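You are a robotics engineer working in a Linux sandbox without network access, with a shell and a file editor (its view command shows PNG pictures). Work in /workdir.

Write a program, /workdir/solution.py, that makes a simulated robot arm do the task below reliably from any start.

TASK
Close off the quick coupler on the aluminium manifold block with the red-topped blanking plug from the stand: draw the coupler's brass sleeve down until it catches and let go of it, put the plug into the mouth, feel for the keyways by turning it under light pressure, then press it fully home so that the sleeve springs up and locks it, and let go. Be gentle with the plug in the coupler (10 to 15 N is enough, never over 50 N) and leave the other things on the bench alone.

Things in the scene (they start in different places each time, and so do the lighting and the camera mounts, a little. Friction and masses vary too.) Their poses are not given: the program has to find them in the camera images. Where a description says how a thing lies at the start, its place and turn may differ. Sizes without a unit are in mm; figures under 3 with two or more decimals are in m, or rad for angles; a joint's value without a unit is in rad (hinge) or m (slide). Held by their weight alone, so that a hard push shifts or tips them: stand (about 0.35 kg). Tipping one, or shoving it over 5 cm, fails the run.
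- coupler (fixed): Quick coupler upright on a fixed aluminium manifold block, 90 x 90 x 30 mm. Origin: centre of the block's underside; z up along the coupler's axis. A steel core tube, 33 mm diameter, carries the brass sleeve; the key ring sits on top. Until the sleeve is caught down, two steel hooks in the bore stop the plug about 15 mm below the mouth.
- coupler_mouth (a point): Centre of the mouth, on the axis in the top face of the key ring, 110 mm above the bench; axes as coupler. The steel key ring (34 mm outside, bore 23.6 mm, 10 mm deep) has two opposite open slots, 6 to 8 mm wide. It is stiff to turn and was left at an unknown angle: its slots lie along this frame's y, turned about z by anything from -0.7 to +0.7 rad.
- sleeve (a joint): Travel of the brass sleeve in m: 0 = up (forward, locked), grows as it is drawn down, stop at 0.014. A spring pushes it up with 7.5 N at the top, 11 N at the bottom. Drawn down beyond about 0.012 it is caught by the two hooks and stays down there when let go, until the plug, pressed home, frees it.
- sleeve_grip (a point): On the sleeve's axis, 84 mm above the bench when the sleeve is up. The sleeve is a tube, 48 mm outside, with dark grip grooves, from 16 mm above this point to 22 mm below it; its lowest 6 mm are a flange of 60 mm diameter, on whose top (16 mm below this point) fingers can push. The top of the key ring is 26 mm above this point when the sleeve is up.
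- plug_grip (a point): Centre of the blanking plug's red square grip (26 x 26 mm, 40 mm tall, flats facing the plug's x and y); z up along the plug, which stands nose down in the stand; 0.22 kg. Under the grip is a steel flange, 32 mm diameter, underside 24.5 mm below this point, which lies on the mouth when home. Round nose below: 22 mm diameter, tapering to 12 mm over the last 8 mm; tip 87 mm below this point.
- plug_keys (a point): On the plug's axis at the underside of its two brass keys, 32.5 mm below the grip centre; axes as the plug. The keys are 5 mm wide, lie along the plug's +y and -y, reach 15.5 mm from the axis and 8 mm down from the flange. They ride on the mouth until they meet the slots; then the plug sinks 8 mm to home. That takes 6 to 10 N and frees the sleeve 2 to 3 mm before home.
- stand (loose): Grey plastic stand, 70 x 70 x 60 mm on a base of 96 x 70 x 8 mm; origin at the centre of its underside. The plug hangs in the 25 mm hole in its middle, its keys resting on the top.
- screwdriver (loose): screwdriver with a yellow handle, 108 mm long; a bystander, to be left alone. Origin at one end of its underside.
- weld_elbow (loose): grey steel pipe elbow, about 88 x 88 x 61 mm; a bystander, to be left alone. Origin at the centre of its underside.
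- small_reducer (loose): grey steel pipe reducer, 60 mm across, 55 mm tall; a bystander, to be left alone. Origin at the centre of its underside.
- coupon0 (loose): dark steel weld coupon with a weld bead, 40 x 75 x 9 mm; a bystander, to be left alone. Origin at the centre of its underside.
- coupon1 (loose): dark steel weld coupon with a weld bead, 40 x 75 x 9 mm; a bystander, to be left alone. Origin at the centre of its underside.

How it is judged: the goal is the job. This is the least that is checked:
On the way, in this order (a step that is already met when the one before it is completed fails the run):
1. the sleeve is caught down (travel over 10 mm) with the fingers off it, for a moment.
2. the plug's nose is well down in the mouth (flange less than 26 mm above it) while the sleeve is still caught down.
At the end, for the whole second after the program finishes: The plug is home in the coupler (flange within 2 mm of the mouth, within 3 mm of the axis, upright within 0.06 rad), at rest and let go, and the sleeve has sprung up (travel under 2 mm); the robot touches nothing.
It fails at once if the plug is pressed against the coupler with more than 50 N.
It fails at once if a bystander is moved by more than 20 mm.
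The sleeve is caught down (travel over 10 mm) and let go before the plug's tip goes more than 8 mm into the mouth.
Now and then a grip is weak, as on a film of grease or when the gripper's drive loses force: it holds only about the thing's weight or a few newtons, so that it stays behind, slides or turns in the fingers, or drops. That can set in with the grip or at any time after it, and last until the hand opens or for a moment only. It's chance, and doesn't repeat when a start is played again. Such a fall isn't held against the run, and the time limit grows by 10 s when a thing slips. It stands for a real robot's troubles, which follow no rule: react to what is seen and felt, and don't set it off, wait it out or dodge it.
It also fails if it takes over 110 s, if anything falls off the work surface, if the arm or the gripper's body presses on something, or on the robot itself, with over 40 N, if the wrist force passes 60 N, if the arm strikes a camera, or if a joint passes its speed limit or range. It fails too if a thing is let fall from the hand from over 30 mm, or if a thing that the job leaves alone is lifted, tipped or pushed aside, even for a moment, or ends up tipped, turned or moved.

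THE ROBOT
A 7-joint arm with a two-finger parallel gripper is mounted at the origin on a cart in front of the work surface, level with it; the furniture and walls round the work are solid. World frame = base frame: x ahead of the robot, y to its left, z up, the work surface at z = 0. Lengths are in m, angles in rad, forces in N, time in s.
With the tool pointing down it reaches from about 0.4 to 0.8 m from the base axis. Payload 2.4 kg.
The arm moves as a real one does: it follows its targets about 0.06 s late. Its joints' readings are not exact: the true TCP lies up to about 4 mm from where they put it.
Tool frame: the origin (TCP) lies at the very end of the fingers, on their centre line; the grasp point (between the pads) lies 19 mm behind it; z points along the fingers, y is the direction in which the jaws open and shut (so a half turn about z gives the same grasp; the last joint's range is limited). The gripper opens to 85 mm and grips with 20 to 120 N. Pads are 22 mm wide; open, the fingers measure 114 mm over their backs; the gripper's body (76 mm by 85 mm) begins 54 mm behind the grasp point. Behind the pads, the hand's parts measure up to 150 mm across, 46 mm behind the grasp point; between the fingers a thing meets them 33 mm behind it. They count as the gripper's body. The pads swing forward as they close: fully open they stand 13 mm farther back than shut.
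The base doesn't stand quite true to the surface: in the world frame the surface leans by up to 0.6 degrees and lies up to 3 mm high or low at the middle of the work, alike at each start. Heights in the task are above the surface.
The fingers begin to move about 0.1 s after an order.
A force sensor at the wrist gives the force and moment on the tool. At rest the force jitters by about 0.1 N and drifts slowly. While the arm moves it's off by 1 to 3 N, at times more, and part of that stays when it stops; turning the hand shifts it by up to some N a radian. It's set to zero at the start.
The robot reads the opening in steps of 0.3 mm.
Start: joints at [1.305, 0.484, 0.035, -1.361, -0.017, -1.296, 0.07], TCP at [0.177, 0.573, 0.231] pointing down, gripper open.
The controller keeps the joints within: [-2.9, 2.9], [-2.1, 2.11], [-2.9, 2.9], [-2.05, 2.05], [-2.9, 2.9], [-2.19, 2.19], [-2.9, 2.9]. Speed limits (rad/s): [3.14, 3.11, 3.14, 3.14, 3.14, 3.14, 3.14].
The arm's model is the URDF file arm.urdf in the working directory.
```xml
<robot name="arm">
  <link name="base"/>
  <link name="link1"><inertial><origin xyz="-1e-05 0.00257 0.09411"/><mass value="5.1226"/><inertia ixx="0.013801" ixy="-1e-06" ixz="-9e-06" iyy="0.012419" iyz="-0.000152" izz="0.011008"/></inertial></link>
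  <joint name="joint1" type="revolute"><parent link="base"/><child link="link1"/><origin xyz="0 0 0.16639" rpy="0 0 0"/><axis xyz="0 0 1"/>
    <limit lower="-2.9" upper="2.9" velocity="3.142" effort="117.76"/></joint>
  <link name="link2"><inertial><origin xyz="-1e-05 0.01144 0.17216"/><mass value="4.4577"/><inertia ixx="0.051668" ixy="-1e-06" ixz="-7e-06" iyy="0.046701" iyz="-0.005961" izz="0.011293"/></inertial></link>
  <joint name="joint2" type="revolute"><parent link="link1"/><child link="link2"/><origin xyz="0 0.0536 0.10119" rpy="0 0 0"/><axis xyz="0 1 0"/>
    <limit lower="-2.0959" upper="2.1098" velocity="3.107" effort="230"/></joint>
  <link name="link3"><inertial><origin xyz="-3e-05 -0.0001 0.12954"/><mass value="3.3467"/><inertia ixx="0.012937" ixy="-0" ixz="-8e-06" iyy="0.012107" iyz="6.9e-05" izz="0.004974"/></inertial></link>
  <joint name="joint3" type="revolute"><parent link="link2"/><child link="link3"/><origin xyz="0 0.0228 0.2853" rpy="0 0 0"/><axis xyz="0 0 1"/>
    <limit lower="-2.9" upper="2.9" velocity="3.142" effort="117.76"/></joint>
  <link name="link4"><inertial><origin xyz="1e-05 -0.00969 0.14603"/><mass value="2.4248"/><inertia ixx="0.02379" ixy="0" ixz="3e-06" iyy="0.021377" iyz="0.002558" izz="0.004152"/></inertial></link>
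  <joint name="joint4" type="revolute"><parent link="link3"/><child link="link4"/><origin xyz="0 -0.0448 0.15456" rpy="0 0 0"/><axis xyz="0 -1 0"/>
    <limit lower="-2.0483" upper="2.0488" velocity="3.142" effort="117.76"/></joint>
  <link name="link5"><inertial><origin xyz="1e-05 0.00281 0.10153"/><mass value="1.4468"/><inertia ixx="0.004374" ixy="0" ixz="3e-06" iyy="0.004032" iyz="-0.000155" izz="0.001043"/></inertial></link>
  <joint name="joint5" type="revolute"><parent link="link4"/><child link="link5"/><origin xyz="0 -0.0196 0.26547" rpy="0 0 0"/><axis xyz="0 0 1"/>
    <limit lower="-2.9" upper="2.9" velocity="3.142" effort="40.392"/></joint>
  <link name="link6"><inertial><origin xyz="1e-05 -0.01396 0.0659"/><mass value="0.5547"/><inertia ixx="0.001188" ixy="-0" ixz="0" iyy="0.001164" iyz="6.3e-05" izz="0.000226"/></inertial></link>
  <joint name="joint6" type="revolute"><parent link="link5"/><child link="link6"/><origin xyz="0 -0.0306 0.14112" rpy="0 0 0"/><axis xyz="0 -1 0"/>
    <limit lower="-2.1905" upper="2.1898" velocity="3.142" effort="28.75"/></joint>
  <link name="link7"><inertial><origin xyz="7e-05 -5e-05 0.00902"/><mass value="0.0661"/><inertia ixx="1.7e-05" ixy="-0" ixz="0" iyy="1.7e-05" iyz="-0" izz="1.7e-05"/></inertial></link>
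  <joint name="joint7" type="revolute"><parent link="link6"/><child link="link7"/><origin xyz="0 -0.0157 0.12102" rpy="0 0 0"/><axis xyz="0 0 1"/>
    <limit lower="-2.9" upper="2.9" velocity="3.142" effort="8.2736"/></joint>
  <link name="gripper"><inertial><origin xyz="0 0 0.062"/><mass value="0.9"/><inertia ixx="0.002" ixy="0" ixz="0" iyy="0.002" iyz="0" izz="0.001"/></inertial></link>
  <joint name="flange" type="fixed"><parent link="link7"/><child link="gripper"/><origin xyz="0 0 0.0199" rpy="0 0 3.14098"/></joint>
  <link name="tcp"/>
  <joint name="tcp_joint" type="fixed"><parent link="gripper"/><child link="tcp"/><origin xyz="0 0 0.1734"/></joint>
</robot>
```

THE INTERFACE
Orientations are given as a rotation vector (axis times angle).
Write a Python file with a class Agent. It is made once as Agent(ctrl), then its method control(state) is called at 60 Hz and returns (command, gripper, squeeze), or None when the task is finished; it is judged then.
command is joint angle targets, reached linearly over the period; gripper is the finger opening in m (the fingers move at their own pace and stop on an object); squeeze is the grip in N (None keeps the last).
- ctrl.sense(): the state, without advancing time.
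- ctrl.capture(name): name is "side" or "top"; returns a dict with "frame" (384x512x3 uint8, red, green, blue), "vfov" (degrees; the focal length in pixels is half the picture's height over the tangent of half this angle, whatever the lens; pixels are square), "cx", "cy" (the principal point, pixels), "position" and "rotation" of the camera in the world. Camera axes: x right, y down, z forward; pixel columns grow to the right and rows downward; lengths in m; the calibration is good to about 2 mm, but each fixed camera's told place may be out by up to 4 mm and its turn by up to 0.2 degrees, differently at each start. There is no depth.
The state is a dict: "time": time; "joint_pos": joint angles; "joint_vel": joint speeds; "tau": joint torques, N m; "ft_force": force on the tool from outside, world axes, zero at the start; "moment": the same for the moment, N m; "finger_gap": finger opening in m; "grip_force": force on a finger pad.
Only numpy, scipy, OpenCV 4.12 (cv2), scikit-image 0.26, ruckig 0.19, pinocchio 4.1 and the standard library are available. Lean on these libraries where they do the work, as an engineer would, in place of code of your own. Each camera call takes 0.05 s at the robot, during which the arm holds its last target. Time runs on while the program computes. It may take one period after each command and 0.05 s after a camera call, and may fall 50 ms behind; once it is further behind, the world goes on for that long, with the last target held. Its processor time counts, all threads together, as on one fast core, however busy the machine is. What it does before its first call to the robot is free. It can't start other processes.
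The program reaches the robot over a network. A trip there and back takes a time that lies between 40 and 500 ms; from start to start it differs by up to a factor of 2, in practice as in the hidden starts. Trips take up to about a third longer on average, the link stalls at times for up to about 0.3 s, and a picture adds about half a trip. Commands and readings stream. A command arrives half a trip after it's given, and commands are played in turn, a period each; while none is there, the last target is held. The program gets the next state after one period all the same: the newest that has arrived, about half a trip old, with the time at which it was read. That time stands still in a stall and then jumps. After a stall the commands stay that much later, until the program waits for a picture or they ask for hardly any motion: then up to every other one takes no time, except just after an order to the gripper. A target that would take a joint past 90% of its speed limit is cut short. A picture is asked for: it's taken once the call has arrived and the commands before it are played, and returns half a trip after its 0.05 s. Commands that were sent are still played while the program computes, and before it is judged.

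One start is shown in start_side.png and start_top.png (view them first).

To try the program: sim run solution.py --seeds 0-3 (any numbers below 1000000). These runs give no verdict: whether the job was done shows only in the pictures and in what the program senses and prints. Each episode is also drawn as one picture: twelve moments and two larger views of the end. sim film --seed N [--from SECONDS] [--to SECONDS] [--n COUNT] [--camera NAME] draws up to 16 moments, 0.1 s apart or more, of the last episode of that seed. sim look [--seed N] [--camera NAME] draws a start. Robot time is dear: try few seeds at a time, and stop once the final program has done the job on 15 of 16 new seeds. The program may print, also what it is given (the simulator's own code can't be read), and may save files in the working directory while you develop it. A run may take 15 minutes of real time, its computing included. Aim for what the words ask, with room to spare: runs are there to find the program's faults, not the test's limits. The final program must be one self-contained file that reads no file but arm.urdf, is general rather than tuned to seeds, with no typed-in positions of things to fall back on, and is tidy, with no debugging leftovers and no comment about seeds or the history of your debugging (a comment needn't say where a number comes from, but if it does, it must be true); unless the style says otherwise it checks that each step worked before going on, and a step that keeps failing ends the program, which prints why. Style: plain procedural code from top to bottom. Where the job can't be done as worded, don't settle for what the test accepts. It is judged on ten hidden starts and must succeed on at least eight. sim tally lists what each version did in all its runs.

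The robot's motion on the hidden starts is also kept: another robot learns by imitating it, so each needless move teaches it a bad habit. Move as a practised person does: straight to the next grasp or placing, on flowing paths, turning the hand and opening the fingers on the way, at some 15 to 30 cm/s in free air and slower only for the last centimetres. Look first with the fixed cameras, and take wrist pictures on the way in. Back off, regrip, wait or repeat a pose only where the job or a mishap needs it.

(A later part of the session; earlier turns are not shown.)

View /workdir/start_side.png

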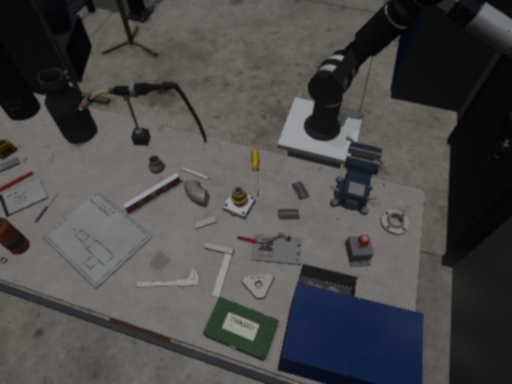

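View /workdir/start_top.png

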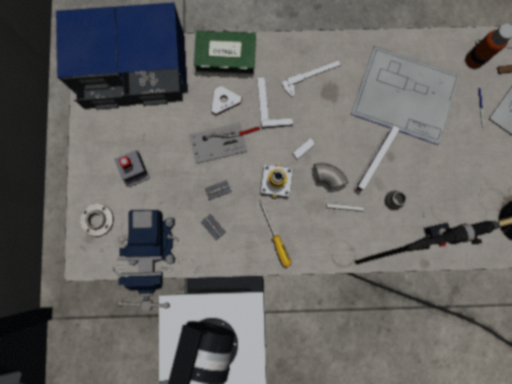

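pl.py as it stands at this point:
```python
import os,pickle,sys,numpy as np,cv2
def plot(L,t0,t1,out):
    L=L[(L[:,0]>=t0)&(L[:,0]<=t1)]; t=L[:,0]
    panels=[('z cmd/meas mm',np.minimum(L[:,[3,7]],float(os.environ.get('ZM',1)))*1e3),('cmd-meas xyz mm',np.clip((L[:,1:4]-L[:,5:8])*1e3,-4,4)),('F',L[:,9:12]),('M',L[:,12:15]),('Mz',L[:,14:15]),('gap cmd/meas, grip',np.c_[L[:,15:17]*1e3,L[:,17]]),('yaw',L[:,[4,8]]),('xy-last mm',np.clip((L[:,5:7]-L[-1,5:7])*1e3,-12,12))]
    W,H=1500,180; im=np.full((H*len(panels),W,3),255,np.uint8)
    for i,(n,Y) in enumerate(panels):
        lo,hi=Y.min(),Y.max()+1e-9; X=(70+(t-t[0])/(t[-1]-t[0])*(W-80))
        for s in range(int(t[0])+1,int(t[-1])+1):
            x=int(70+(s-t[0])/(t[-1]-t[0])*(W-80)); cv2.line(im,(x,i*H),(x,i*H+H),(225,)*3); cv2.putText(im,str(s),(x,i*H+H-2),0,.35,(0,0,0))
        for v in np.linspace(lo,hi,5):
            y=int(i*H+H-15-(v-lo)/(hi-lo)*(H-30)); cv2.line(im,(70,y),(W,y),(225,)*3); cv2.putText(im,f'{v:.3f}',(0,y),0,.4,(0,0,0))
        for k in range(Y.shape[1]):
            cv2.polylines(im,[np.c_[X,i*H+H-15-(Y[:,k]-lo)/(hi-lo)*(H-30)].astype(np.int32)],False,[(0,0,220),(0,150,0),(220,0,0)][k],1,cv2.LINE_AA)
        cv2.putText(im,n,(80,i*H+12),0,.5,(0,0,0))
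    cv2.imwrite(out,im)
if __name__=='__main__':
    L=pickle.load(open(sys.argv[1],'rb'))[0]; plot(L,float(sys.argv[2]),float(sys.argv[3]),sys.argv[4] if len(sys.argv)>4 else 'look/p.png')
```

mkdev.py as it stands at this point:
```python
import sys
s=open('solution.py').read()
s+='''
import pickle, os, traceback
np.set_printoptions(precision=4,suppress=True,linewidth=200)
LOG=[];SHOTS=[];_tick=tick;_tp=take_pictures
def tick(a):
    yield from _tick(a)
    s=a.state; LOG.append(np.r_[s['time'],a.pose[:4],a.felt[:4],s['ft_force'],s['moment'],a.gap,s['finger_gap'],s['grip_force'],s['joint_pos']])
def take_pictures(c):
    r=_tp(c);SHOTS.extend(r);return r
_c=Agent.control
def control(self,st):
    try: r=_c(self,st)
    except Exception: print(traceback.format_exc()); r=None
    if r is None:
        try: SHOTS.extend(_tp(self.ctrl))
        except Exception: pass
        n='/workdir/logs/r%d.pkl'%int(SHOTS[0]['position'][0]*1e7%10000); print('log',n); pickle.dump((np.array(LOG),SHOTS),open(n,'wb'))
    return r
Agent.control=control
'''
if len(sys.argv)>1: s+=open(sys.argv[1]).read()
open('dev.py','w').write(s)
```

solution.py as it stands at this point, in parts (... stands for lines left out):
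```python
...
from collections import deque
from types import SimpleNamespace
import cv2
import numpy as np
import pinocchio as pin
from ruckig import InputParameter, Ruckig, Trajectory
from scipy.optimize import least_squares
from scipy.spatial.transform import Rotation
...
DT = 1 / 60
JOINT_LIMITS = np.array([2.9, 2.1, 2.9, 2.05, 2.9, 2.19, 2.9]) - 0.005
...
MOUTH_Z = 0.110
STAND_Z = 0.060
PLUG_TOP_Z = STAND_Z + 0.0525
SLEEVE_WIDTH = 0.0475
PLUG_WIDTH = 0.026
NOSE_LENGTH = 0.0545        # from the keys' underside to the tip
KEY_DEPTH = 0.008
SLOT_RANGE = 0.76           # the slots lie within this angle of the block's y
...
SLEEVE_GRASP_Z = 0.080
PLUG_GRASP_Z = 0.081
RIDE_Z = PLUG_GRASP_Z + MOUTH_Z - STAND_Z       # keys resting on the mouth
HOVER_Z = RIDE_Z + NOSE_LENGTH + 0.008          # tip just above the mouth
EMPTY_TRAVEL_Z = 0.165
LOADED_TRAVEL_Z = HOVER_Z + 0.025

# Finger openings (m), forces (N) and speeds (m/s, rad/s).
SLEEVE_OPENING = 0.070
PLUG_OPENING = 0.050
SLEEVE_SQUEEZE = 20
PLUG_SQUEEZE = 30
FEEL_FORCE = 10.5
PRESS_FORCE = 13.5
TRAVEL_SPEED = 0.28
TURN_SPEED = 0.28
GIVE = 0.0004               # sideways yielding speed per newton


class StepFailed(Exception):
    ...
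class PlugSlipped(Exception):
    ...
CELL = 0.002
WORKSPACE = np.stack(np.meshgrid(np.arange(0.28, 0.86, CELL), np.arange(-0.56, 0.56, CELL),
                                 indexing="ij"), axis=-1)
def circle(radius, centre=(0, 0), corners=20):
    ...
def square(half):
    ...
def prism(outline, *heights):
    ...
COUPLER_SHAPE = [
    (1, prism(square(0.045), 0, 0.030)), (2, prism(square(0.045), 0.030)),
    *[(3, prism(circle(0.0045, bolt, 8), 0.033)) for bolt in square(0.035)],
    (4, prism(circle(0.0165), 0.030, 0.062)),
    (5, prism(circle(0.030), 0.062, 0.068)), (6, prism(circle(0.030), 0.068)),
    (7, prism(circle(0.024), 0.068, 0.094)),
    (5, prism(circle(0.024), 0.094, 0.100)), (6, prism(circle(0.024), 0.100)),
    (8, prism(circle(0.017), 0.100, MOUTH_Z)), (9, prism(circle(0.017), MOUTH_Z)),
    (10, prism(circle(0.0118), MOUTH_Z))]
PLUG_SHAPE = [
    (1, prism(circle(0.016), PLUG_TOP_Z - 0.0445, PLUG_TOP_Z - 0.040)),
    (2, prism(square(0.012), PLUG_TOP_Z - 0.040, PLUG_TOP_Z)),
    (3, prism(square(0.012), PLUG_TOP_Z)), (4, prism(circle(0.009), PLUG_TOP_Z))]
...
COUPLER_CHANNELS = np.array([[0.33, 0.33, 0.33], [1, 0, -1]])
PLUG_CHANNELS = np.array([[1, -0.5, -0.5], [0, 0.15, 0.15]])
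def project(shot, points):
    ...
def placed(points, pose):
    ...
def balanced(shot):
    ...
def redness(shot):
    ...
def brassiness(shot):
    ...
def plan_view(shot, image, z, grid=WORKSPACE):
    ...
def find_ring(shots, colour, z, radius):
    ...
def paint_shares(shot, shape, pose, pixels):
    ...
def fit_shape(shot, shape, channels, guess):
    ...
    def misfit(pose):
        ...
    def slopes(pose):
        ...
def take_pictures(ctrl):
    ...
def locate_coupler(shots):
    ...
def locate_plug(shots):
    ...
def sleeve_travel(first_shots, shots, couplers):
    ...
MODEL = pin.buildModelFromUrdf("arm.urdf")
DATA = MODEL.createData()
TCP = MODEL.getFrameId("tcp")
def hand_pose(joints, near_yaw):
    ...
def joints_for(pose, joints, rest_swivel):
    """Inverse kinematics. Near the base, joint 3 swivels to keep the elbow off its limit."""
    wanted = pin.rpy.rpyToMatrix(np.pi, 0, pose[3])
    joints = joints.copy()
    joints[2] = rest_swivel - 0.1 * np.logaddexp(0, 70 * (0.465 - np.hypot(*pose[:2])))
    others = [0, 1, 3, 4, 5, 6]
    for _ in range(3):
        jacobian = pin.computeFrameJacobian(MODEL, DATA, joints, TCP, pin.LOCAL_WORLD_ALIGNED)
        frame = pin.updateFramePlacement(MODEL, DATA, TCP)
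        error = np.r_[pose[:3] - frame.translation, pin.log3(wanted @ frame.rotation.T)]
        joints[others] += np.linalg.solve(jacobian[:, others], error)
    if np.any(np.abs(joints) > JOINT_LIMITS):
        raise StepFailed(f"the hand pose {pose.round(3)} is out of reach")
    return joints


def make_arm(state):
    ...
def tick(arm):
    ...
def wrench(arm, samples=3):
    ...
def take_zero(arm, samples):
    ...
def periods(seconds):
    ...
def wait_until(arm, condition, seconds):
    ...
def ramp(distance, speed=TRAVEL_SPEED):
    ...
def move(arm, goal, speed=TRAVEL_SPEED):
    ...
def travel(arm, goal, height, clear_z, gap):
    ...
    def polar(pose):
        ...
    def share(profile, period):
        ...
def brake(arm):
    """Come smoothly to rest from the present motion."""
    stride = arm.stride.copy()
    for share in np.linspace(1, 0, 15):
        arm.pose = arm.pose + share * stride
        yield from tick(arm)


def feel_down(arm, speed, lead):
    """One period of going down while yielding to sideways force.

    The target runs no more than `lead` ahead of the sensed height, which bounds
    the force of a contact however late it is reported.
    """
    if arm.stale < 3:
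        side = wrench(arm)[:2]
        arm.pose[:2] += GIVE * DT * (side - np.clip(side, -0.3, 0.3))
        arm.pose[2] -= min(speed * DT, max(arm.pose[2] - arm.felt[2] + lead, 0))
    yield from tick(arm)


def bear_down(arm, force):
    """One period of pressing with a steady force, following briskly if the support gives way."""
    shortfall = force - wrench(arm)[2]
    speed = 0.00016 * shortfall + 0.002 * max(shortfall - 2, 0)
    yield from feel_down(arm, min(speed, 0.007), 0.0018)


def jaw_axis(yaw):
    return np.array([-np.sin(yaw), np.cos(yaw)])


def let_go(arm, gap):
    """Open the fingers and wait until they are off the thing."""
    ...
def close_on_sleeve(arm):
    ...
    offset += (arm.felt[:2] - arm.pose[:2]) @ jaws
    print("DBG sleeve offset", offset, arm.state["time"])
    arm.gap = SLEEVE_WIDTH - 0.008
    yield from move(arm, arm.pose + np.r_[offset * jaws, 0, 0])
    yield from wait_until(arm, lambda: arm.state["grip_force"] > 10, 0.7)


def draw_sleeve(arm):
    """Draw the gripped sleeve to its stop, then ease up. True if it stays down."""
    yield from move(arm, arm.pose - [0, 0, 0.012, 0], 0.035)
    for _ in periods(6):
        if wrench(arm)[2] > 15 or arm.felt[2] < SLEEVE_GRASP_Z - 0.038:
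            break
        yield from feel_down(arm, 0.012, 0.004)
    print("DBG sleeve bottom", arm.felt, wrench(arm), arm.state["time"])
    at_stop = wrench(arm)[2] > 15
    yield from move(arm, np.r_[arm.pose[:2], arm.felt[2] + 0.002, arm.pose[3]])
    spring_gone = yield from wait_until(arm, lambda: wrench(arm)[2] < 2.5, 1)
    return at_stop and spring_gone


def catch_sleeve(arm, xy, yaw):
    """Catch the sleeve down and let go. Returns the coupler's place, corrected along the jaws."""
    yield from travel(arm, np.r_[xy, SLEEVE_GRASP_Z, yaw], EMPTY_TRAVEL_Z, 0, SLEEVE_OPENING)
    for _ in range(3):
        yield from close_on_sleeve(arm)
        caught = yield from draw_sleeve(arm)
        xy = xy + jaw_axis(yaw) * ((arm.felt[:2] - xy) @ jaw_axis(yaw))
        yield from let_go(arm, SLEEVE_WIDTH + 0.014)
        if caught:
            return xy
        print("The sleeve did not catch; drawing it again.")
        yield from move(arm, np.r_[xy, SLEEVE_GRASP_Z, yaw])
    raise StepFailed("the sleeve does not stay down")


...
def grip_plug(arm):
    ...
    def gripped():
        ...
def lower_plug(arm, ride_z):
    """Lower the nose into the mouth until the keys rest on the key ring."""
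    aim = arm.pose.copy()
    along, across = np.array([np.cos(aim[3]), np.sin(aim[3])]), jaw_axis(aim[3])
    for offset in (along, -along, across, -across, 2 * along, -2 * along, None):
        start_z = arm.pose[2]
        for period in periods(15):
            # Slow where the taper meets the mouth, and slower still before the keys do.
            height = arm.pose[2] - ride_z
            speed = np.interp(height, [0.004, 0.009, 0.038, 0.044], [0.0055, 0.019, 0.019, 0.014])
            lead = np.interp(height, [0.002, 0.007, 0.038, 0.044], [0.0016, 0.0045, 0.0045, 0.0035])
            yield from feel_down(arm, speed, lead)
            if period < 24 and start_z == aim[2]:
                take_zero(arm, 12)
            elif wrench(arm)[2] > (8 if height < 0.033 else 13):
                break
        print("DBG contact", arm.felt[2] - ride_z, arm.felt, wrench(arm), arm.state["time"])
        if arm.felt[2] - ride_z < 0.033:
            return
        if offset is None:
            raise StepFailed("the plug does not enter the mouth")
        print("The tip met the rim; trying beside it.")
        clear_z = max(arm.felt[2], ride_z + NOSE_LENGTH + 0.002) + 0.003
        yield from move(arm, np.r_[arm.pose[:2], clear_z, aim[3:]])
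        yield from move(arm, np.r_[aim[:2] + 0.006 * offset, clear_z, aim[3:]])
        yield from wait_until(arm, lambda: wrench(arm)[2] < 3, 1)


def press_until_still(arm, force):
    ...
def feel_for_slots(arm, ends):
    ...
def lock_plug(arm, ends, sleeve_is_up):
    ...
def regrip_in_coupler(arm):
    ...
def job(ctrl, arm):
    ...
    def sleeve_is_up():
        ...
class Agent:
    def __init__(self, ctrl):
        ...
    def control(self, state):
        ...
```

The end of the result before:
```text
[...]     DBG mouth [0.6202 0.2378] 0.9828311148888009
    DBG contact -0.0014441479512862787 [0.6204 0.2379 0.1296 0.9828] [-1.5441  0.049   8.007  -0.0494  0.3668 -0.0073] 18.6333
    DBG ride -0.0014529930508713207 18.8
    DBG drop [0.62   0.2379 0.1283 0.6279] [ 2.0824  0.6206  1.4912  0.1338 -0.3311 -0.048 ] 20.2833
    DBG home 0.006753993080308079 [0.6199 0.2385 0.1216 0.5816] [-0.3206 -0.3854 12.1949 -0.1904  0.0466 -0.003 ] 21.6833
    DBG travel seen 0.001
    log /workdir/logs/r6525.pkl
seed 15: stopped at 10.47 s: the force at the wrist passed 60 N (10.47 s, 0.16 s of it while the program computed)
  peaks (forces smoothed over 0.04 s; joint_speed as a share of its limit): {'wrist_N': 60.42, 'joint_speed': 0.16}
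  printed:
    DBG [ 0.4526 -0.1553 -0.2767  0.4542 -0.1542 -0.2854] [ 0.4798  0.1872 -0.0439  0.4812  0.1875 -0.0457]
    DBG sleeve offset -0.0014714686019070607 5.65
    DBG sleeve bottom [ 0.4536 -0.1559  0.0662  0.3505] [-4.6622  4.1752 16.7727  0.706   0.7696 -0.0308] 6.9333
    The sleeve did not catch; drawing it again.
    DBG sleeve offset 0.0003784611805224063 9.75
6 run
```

```bash
cd /workdir; ZM=.085 python3 pl.py logs/r3492.pkl 3.5 15.5 look/p.png;  ZM=.085 python3 pl.py logs/r6208.pkl 4.5 9.5 look/p2.png; ZM=.15 python3 pl.py logs/r6208.pkl 17 27 look/p3.png
```

View /workdir/look/p.png

View /workdir/look/p2.png

View /workdir/look/p3.png

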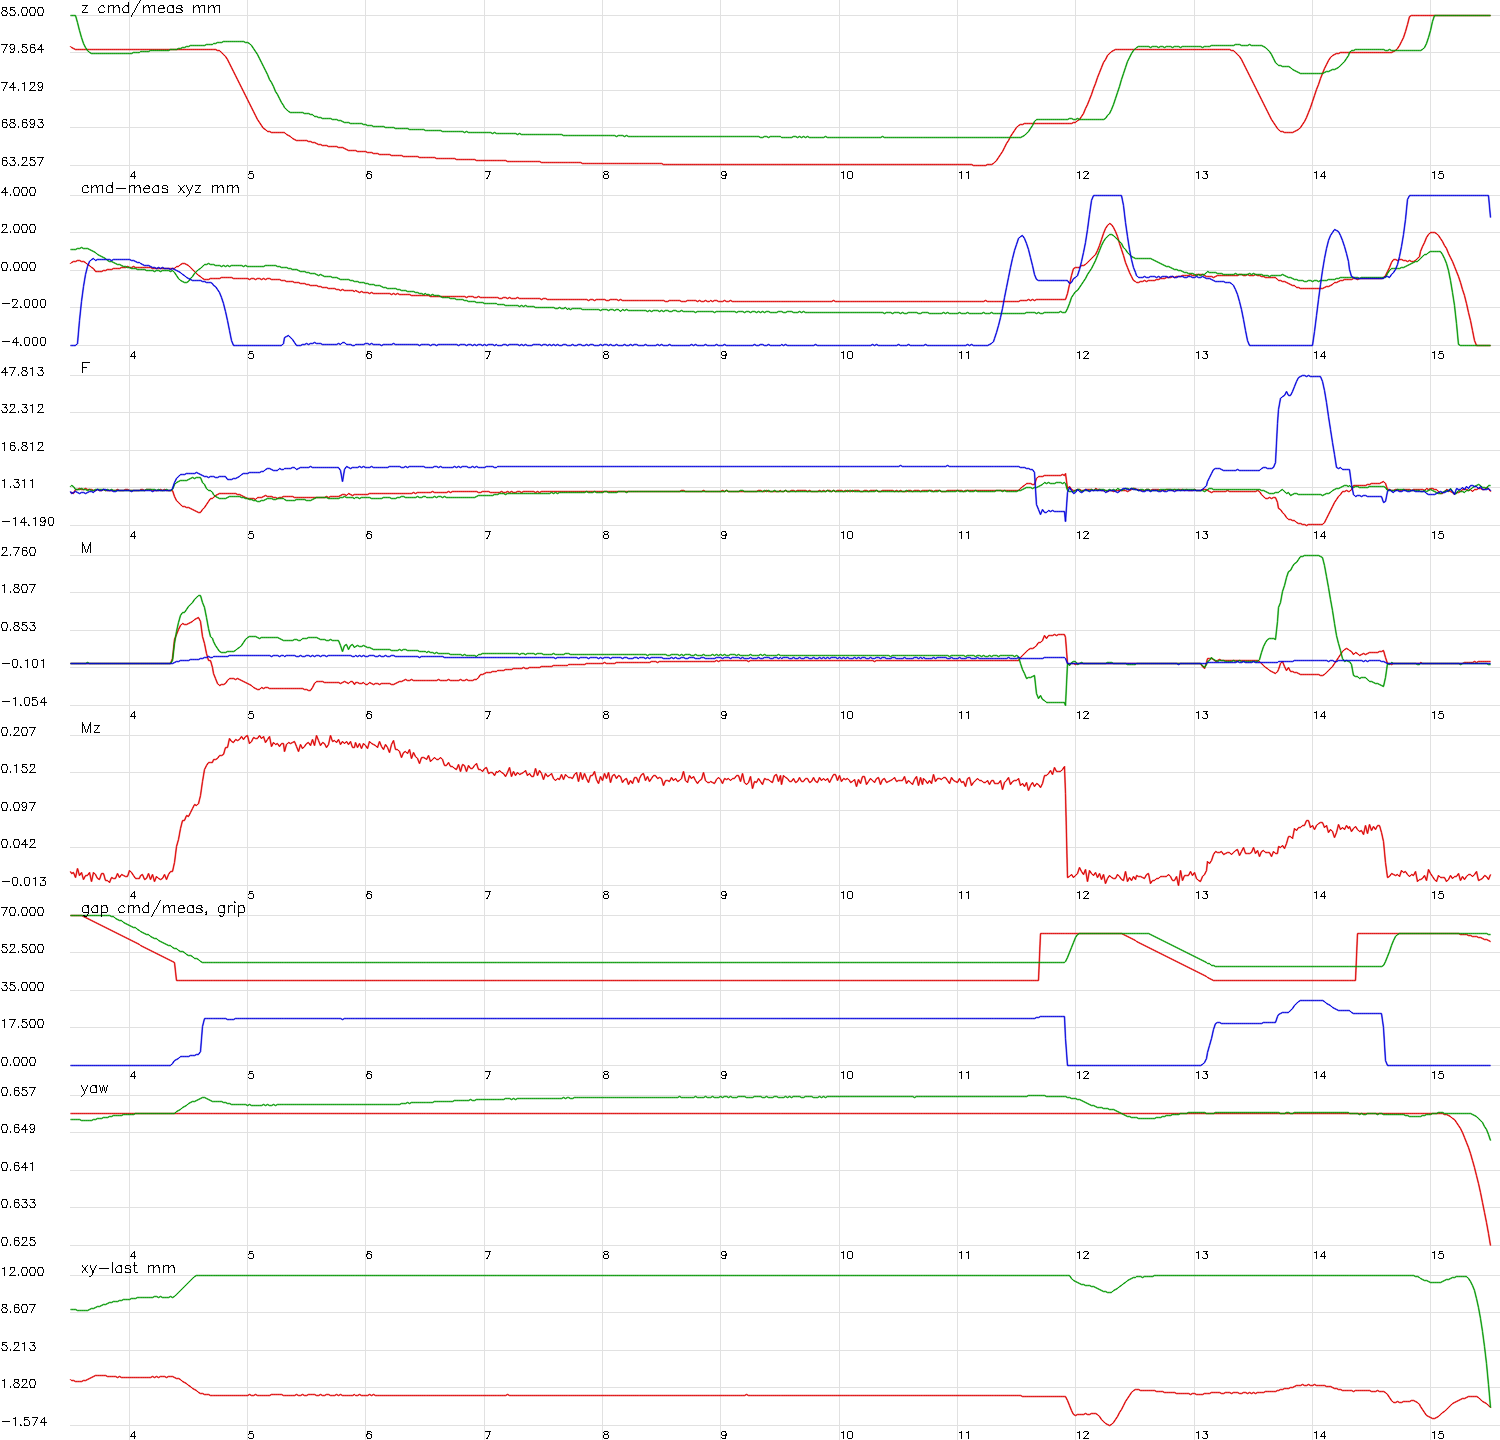

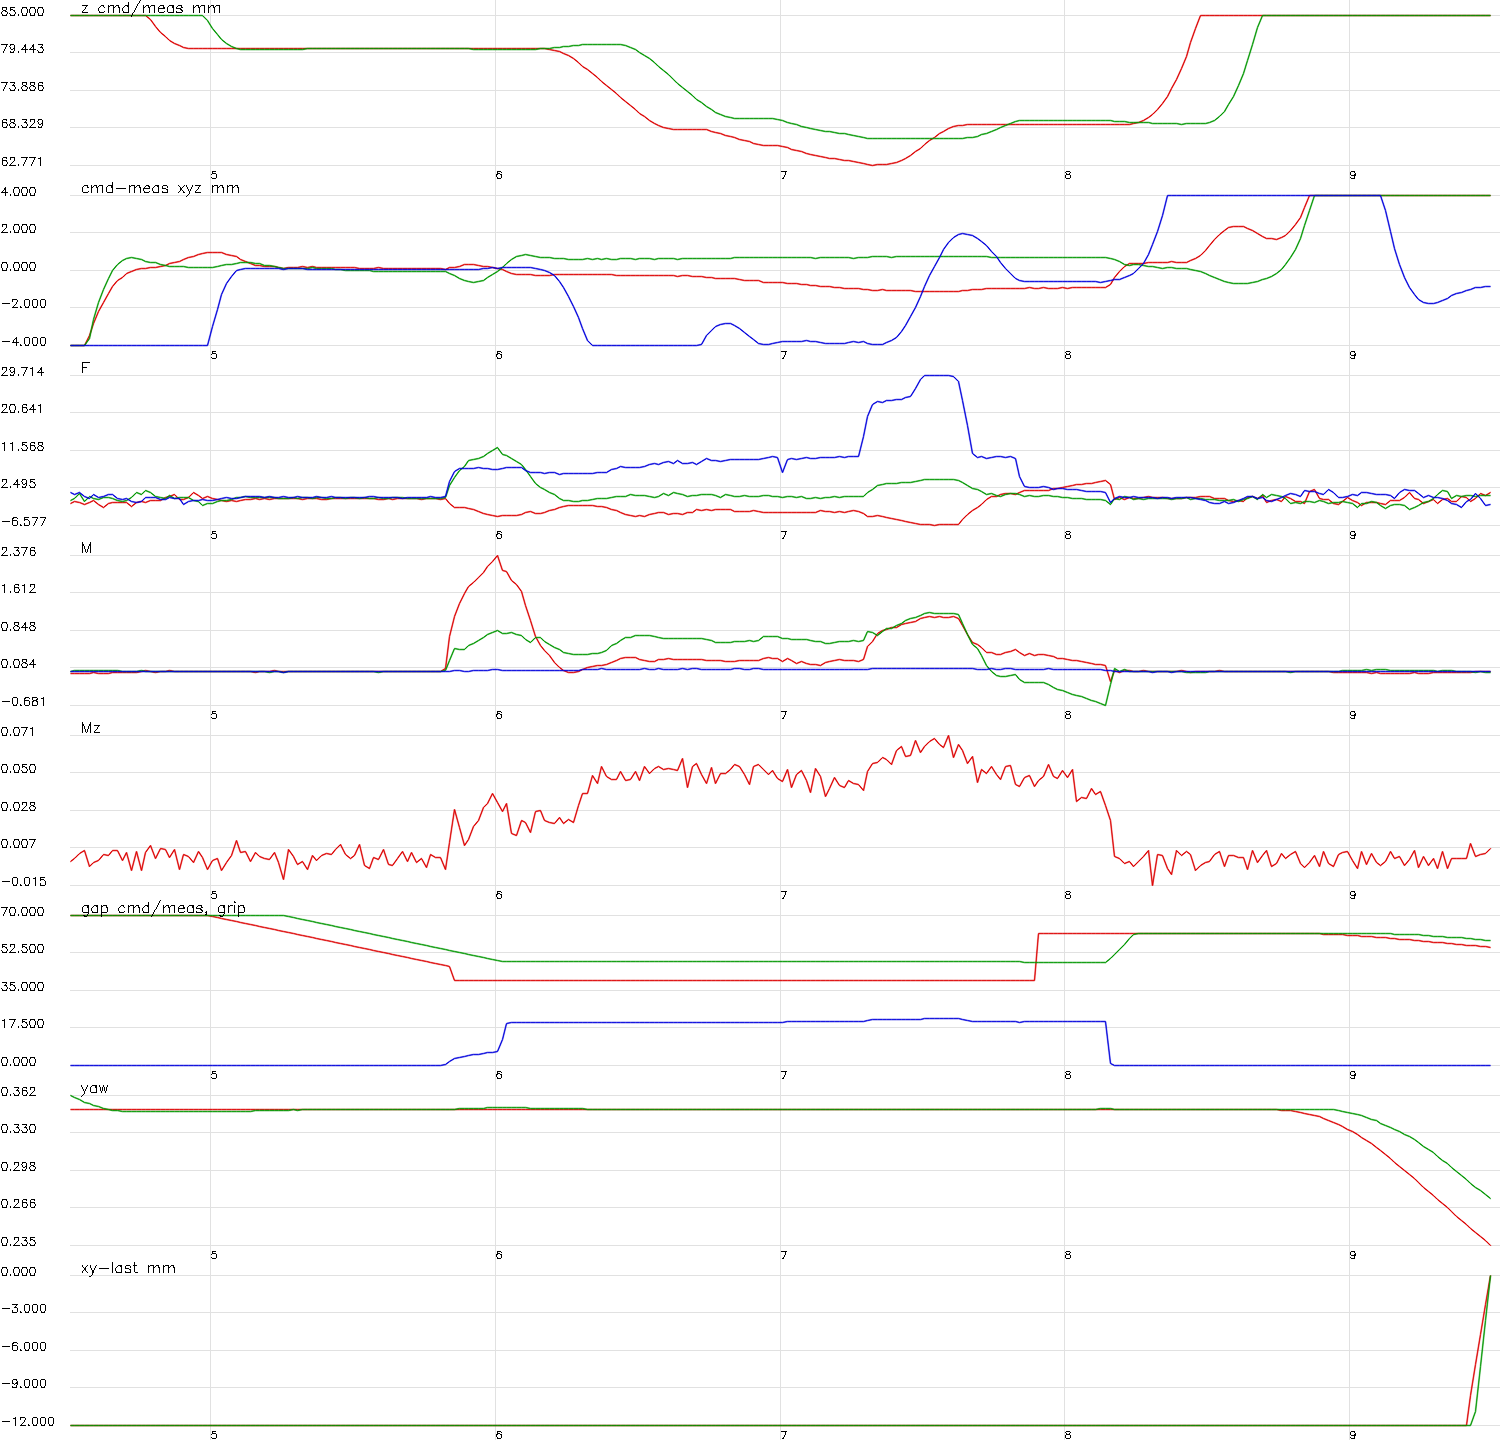

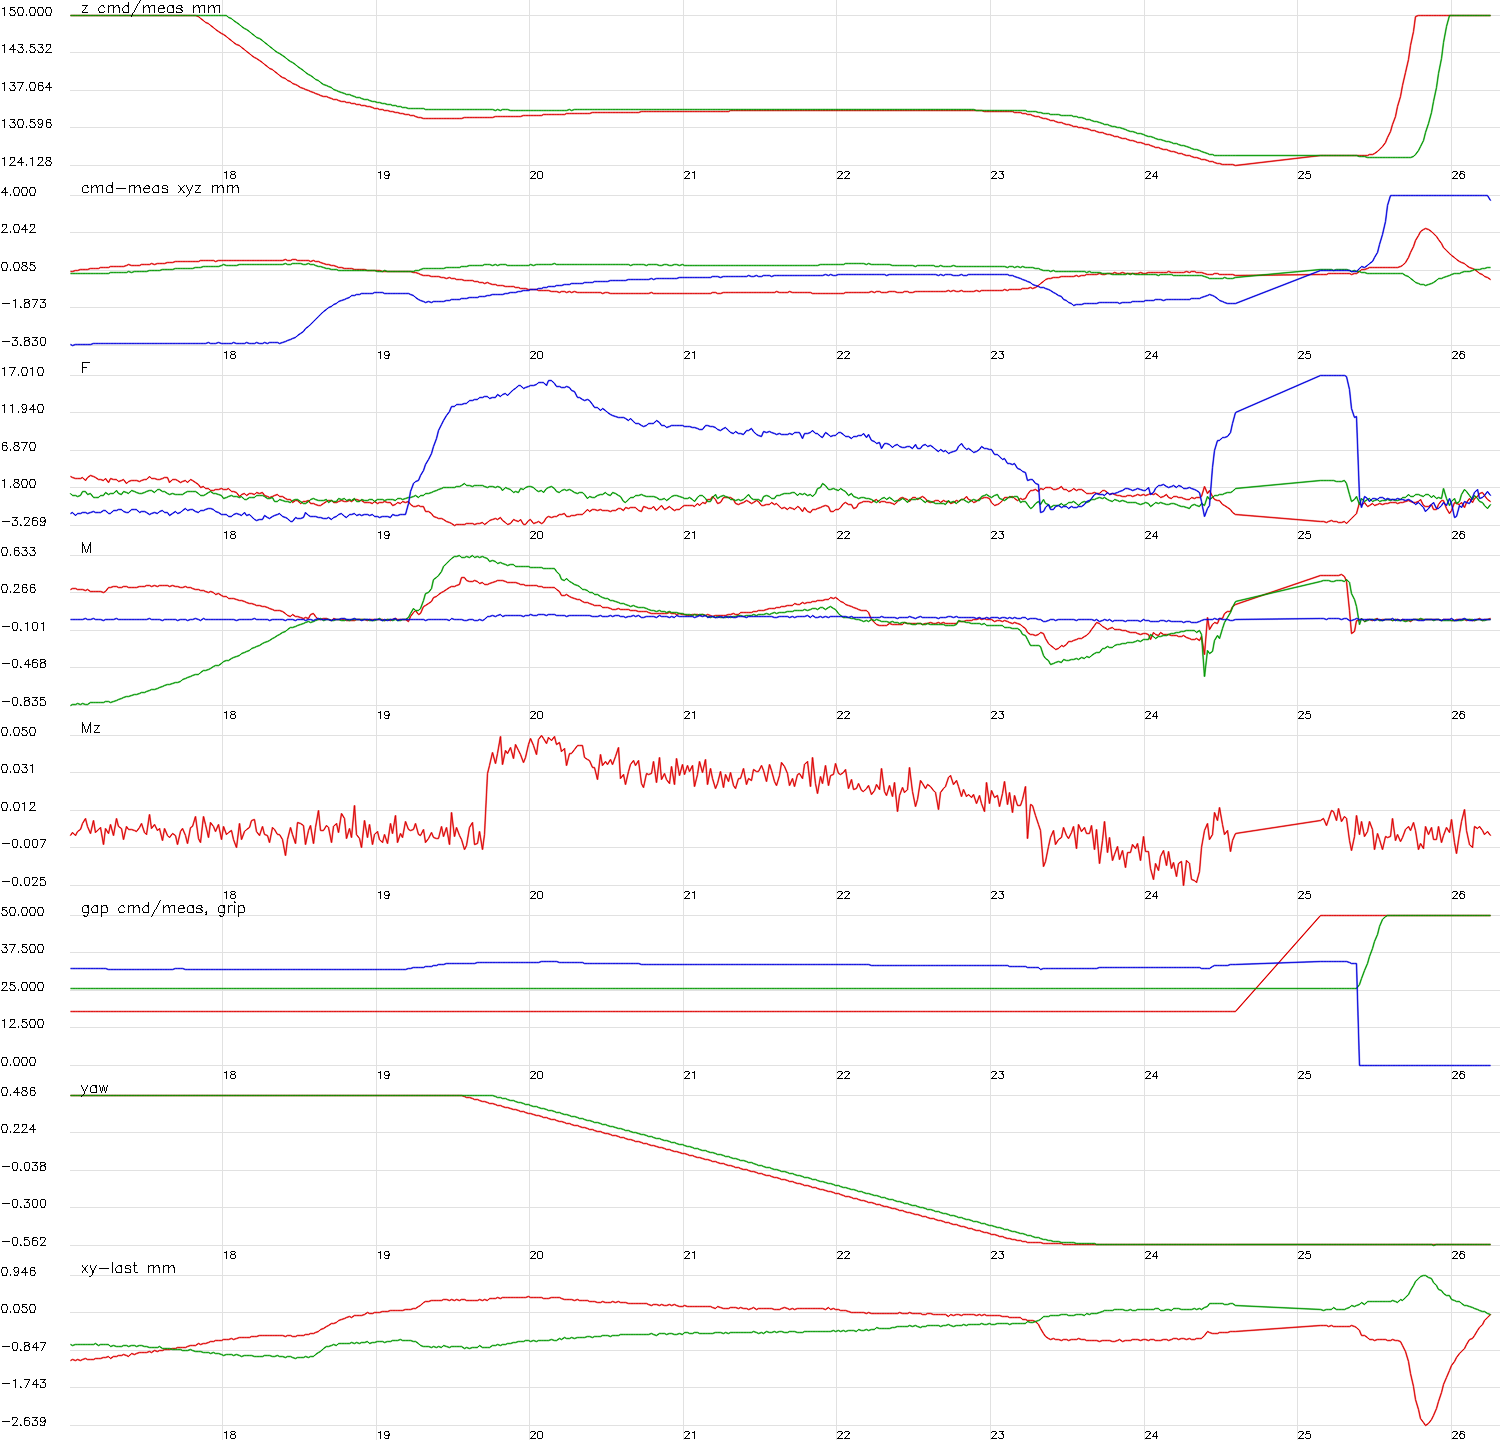

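```bash
cd /workdir; python3 - <<'E'
s=open('solution.py').read()
def sub(a,b,new):
    global s
    i=s.index(a); j=s.index(b,i); s=s[:i]+new+s[j:]
sub("def feel_down","def jaw_axis",'''def feel_down(arm, speed, lead):
    """One period of going down while yielding to sideways force.

    Once the target is `lead` ahead of the sensed height it only creeps on, which
    limits the force of a contact however late it is reported.
    """
    if arm.stale < 3:
        side = wrench(arm)[:2]
        arm.pose[:2] += GIVE * DT * (side - np.clip(side, -0.3, 0.3))
        arm.pose[2] -= min(speed * DT, max(arm.pose[2] - arm.felt[2] + lead, 0.25 * speed * DT))
    yield from tick(arm)


def bear_down(arm, force):
    """One period of pressing with a steady force, following briskly if the support gives way."""
    speed = np.interp(wrench(arm)[2] - force, [-4.5, -2, 0, 10], [0.0055, 0.0004, 0, -0.0025])
    yield from feel_down(arm, speed, 0.0016)


''')
sub("def draw_sleeve","def catch_sleeve",'''def draw_sleeve(arm, free_travel):
    """Draw the gripped sleeve to its stop, then ease up. True if it stays down."""
    slow_z = arm.pose[2] - free_travel
    while wrench(arm)[2] < 14:
        if arm.pose[2] < SLEEVE_GRASP_Z - 0.042:
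            return False
        yield from feel_down(arm, np.interp(arm.pose[2] - slow_z, [0, 0.003], [0.008, 0.025]), 0.008)
    print("DBG sleeve bottom", arm.felt, wrench(arm), arm.state["time"])
    yield from move(arm, np.r_[arm.pose[:2], arm.felt[2] + 0.0025, arm.pose[3]])
    for _ in periods(1.2):
        if wrench(arm)[2] < 2.5:
            return True
        arm.pose[2] += 0.003 * DT
        yield from tick(arm)
    return False


''')
s=s.replace('''    for _ in range(3):
        yield from close_on_sleeve(arm)
        caught = yield from draw_sleeve(arm)''','''    for free_travel in (0.012, 0, 0):
        yield from close_on_sleeve(arm)
        caught = yield from draw_sleeve(arm, free_travel)''')
s=s.replace("FEEL_FORCE = 10.5\nPRESS_FORCE = 13.5","FEEL_FORCE = 10.5\nPRESS_FORCE = 12.5")
s=s.replace("[0.0055, 0.019, 0.019, 0.014]","[0.0048, 0.019, 0.019, 0.014]").replace("[0.0016, 0.0045,","[0.0014, 0.0045,").replace("(8 if height < 0.033","(5 if height < 0.033")
open('solution.py','w').write(s)
E
cat > drop.py <<'E'
_t2=tick
DROP={'n':0,'at':None}
def tick(a):
    if a.holding and a.pose[2]>.17 and DROP['n']>=0:
        DROP['n']+=1
        if DROP['n']>18+int(SHOTS[0]['position'][1]*1e6)%45: DROP['n']=-1; DROP['at']=0
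    if DROP['at'] is not None and DROP['at']<12:
        DROP['at']+=1; g=a.gap; a.gap=.0275; yield from _t2(a); a.gap=g
    else: yield from _t2(a)
E
python3 mkdev.py drop.py; sim run dev.py --seeds 10,15,16,17 | grep -v -e score -e drawn
```

```text
seed 10: ran (18.76 s, 0.2 s of it while the program computed)
  peaks (forces smoothed over 0.04 s; joint_speed as a share of its limit): {'wrist_N': 26.73, 'joint_speed': 0.16}
  printed:
    DBG [ 0.5204 -0.1532 -0.2089  0.5223 -0.1494 -0.2184] [0.5715 0.2247 0.4824 0.5707 0.2284 0.4461]
    DBG sleeve offset -0.0010022096380466077 5.8083
    DBG sleeve bottom [ 0.5208 -0.1522  0.0661  0.5352] [-3.671   0.8721 15.1496  0.1918  0.7234  0.0103] 7.3083
    DBG mouth [ 0.5208 -0.1521] 0.5511252914046267
    DBG lost [ 0.5567 -0.0697  0.2194  0.5349] 13.425
    Giving up: dropped.
    log /workdir/logs/r8618.pkl
seed 15: ran (17.73 s, 0.17 s of it while the program computed)
  peaks (forces smoothed over 0.04 s; joint_speed as a share of its limit): {'wrist_N': 28.24, 'joint_speed': 0.3}
  printed:
    DBG [ 0.4526 -0.1553 -0.2767  0.4542 -0.1542 -0.2854] [ 0.4798  0.1872 -0.0439  0.4812  0.1875 -0.0457]
    DBG sleeve offset -0.0014710314570700635 5.6667
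    DBG sleeve bottom [ 0.4536 -0.1558  0.0663  0.3507] [-3.2498  1.6233 14.3828  0.2524  0.5756 -0.043 ] 7.1167
    DBG mouth [ 0.4535 -0.1558] 0.4833292545075485
    DBG lost [ 0.497  -0.0001  0.2194  0.24  ] 12.6833
    Giving up: dropped.
    log /workdir/logs/r319.pkl
seed 16: ran (16.57 s, 0.15 s of it while the program computed)
  peaks (forces smoothed over 0.04 s; joint_speed as a share of its limit): {'wrist_N': 23.12, 'joint_speed': 0.17}
  printed:
    DBG [ 0.6274  0.2248 -0.0845  0.6363  0.2251 -0.3868] [ 0.4819 -0.1147 -0.049   0.4869 -0.1146  0.0144]
    DBG sleeve offset 0.006717439199224194 4.45
    DBG sleeve bottom [0.6276 0.2303 0.0684 0.4965] [-1.7596 -3.4219 14.2546 -0.5239  0.3531  0.141 ] 6.1333
    DBG mouth [0.6273 0.2302] 0.6754666305100725
    DBG lost [0.5675 0.0099 0.2203 0.2541] 11.85
    Giving up: dropped.
    log /workdir/logs/r3376.pkl
seed 17: ran (24.77 s, 0.18 s of it while the program computed)
  peaks (forces smoothed over 0.04 s; joint_speed as a share of its limit): {'wrist_N': 35.12, 'joint_speed': 0.16}
  printed:
    DBG [ 0.4317 -0.0773 -0.0752  0.4369 -0.0826 -0.0914] [ 0.5138  0.1131 -0.4317  0.5164  0.108  -0.3424]
    DBG sleeve offset 0.003910047089520046 5.3833
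    DBG sleeve bottom [ 0.4356 -0.0772  0.0671 -0.735 ] [-4.0207  0.3631 14.5873  0.1208  0.6448  0.101 ] 6.8667
    DBG mouth [ 0.4354 -0.0771] -0.8351561089933791
    DBG contact 0.06261255984135336 [ 0.4369 -0.078   0.1936 -0.8349] [-1.8163 -0.7943 13.0414 -0.0593  0.4474  0.0209] 13.0
    The tip met the rim; trying beside it.
    DBG contact 0.06308736149537023 [ 0.4416 -0.082   0.1941 -0.8342] [-1.6025  1.0337 13.4036  0.3454  0.3812  0.0204] 14.6
    The tip met the rim; trying beside it.
    DBG contact 0.06300894742838636 [ 0.433  -0.0734  0.194  -0.8366] [-1.1713 -0.255  13.403   0.0788  0.3707  0.0326] 16.2167
    The tip met the rim; trying beside it.
    DBG contact 0.06180879680738233 [ 0.4411 -0.0733  0.1928 -0.8351] [-1.6363  2.2257 13.1005  0.6776  0.6513  0.0262] 17.8167
    The tip met the rim; trying beside it.
    DBG contact 0.06172772386046532 [ 0.432  -0.0814  0.1927 -0.8351] [-1.9454 -0.2226 13.0229 -0.1275  0.8339  0.019 ] 19.4167
    The tip met the rim; trying beside it.
    DBG contact 0.06209000298432554 [ 0.445  -0.0866  0.1931 -0.835 ] [-1.8932  1.9101 13.1897  0.477   0.6754  0.0028] 21.0667
    The tip met the rim; trying beside it.
    DBG contact 0.06197459335046679 [ 0.4283 -0.0687  0.193  -0.8364] [-1.7509  1.995  13.2578  0.453   0.7447  0.0025] 22.7667
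    Giving up: the plug does not enter the mouth.
    log /workdir/logs/r4432.pkl
4 run
```

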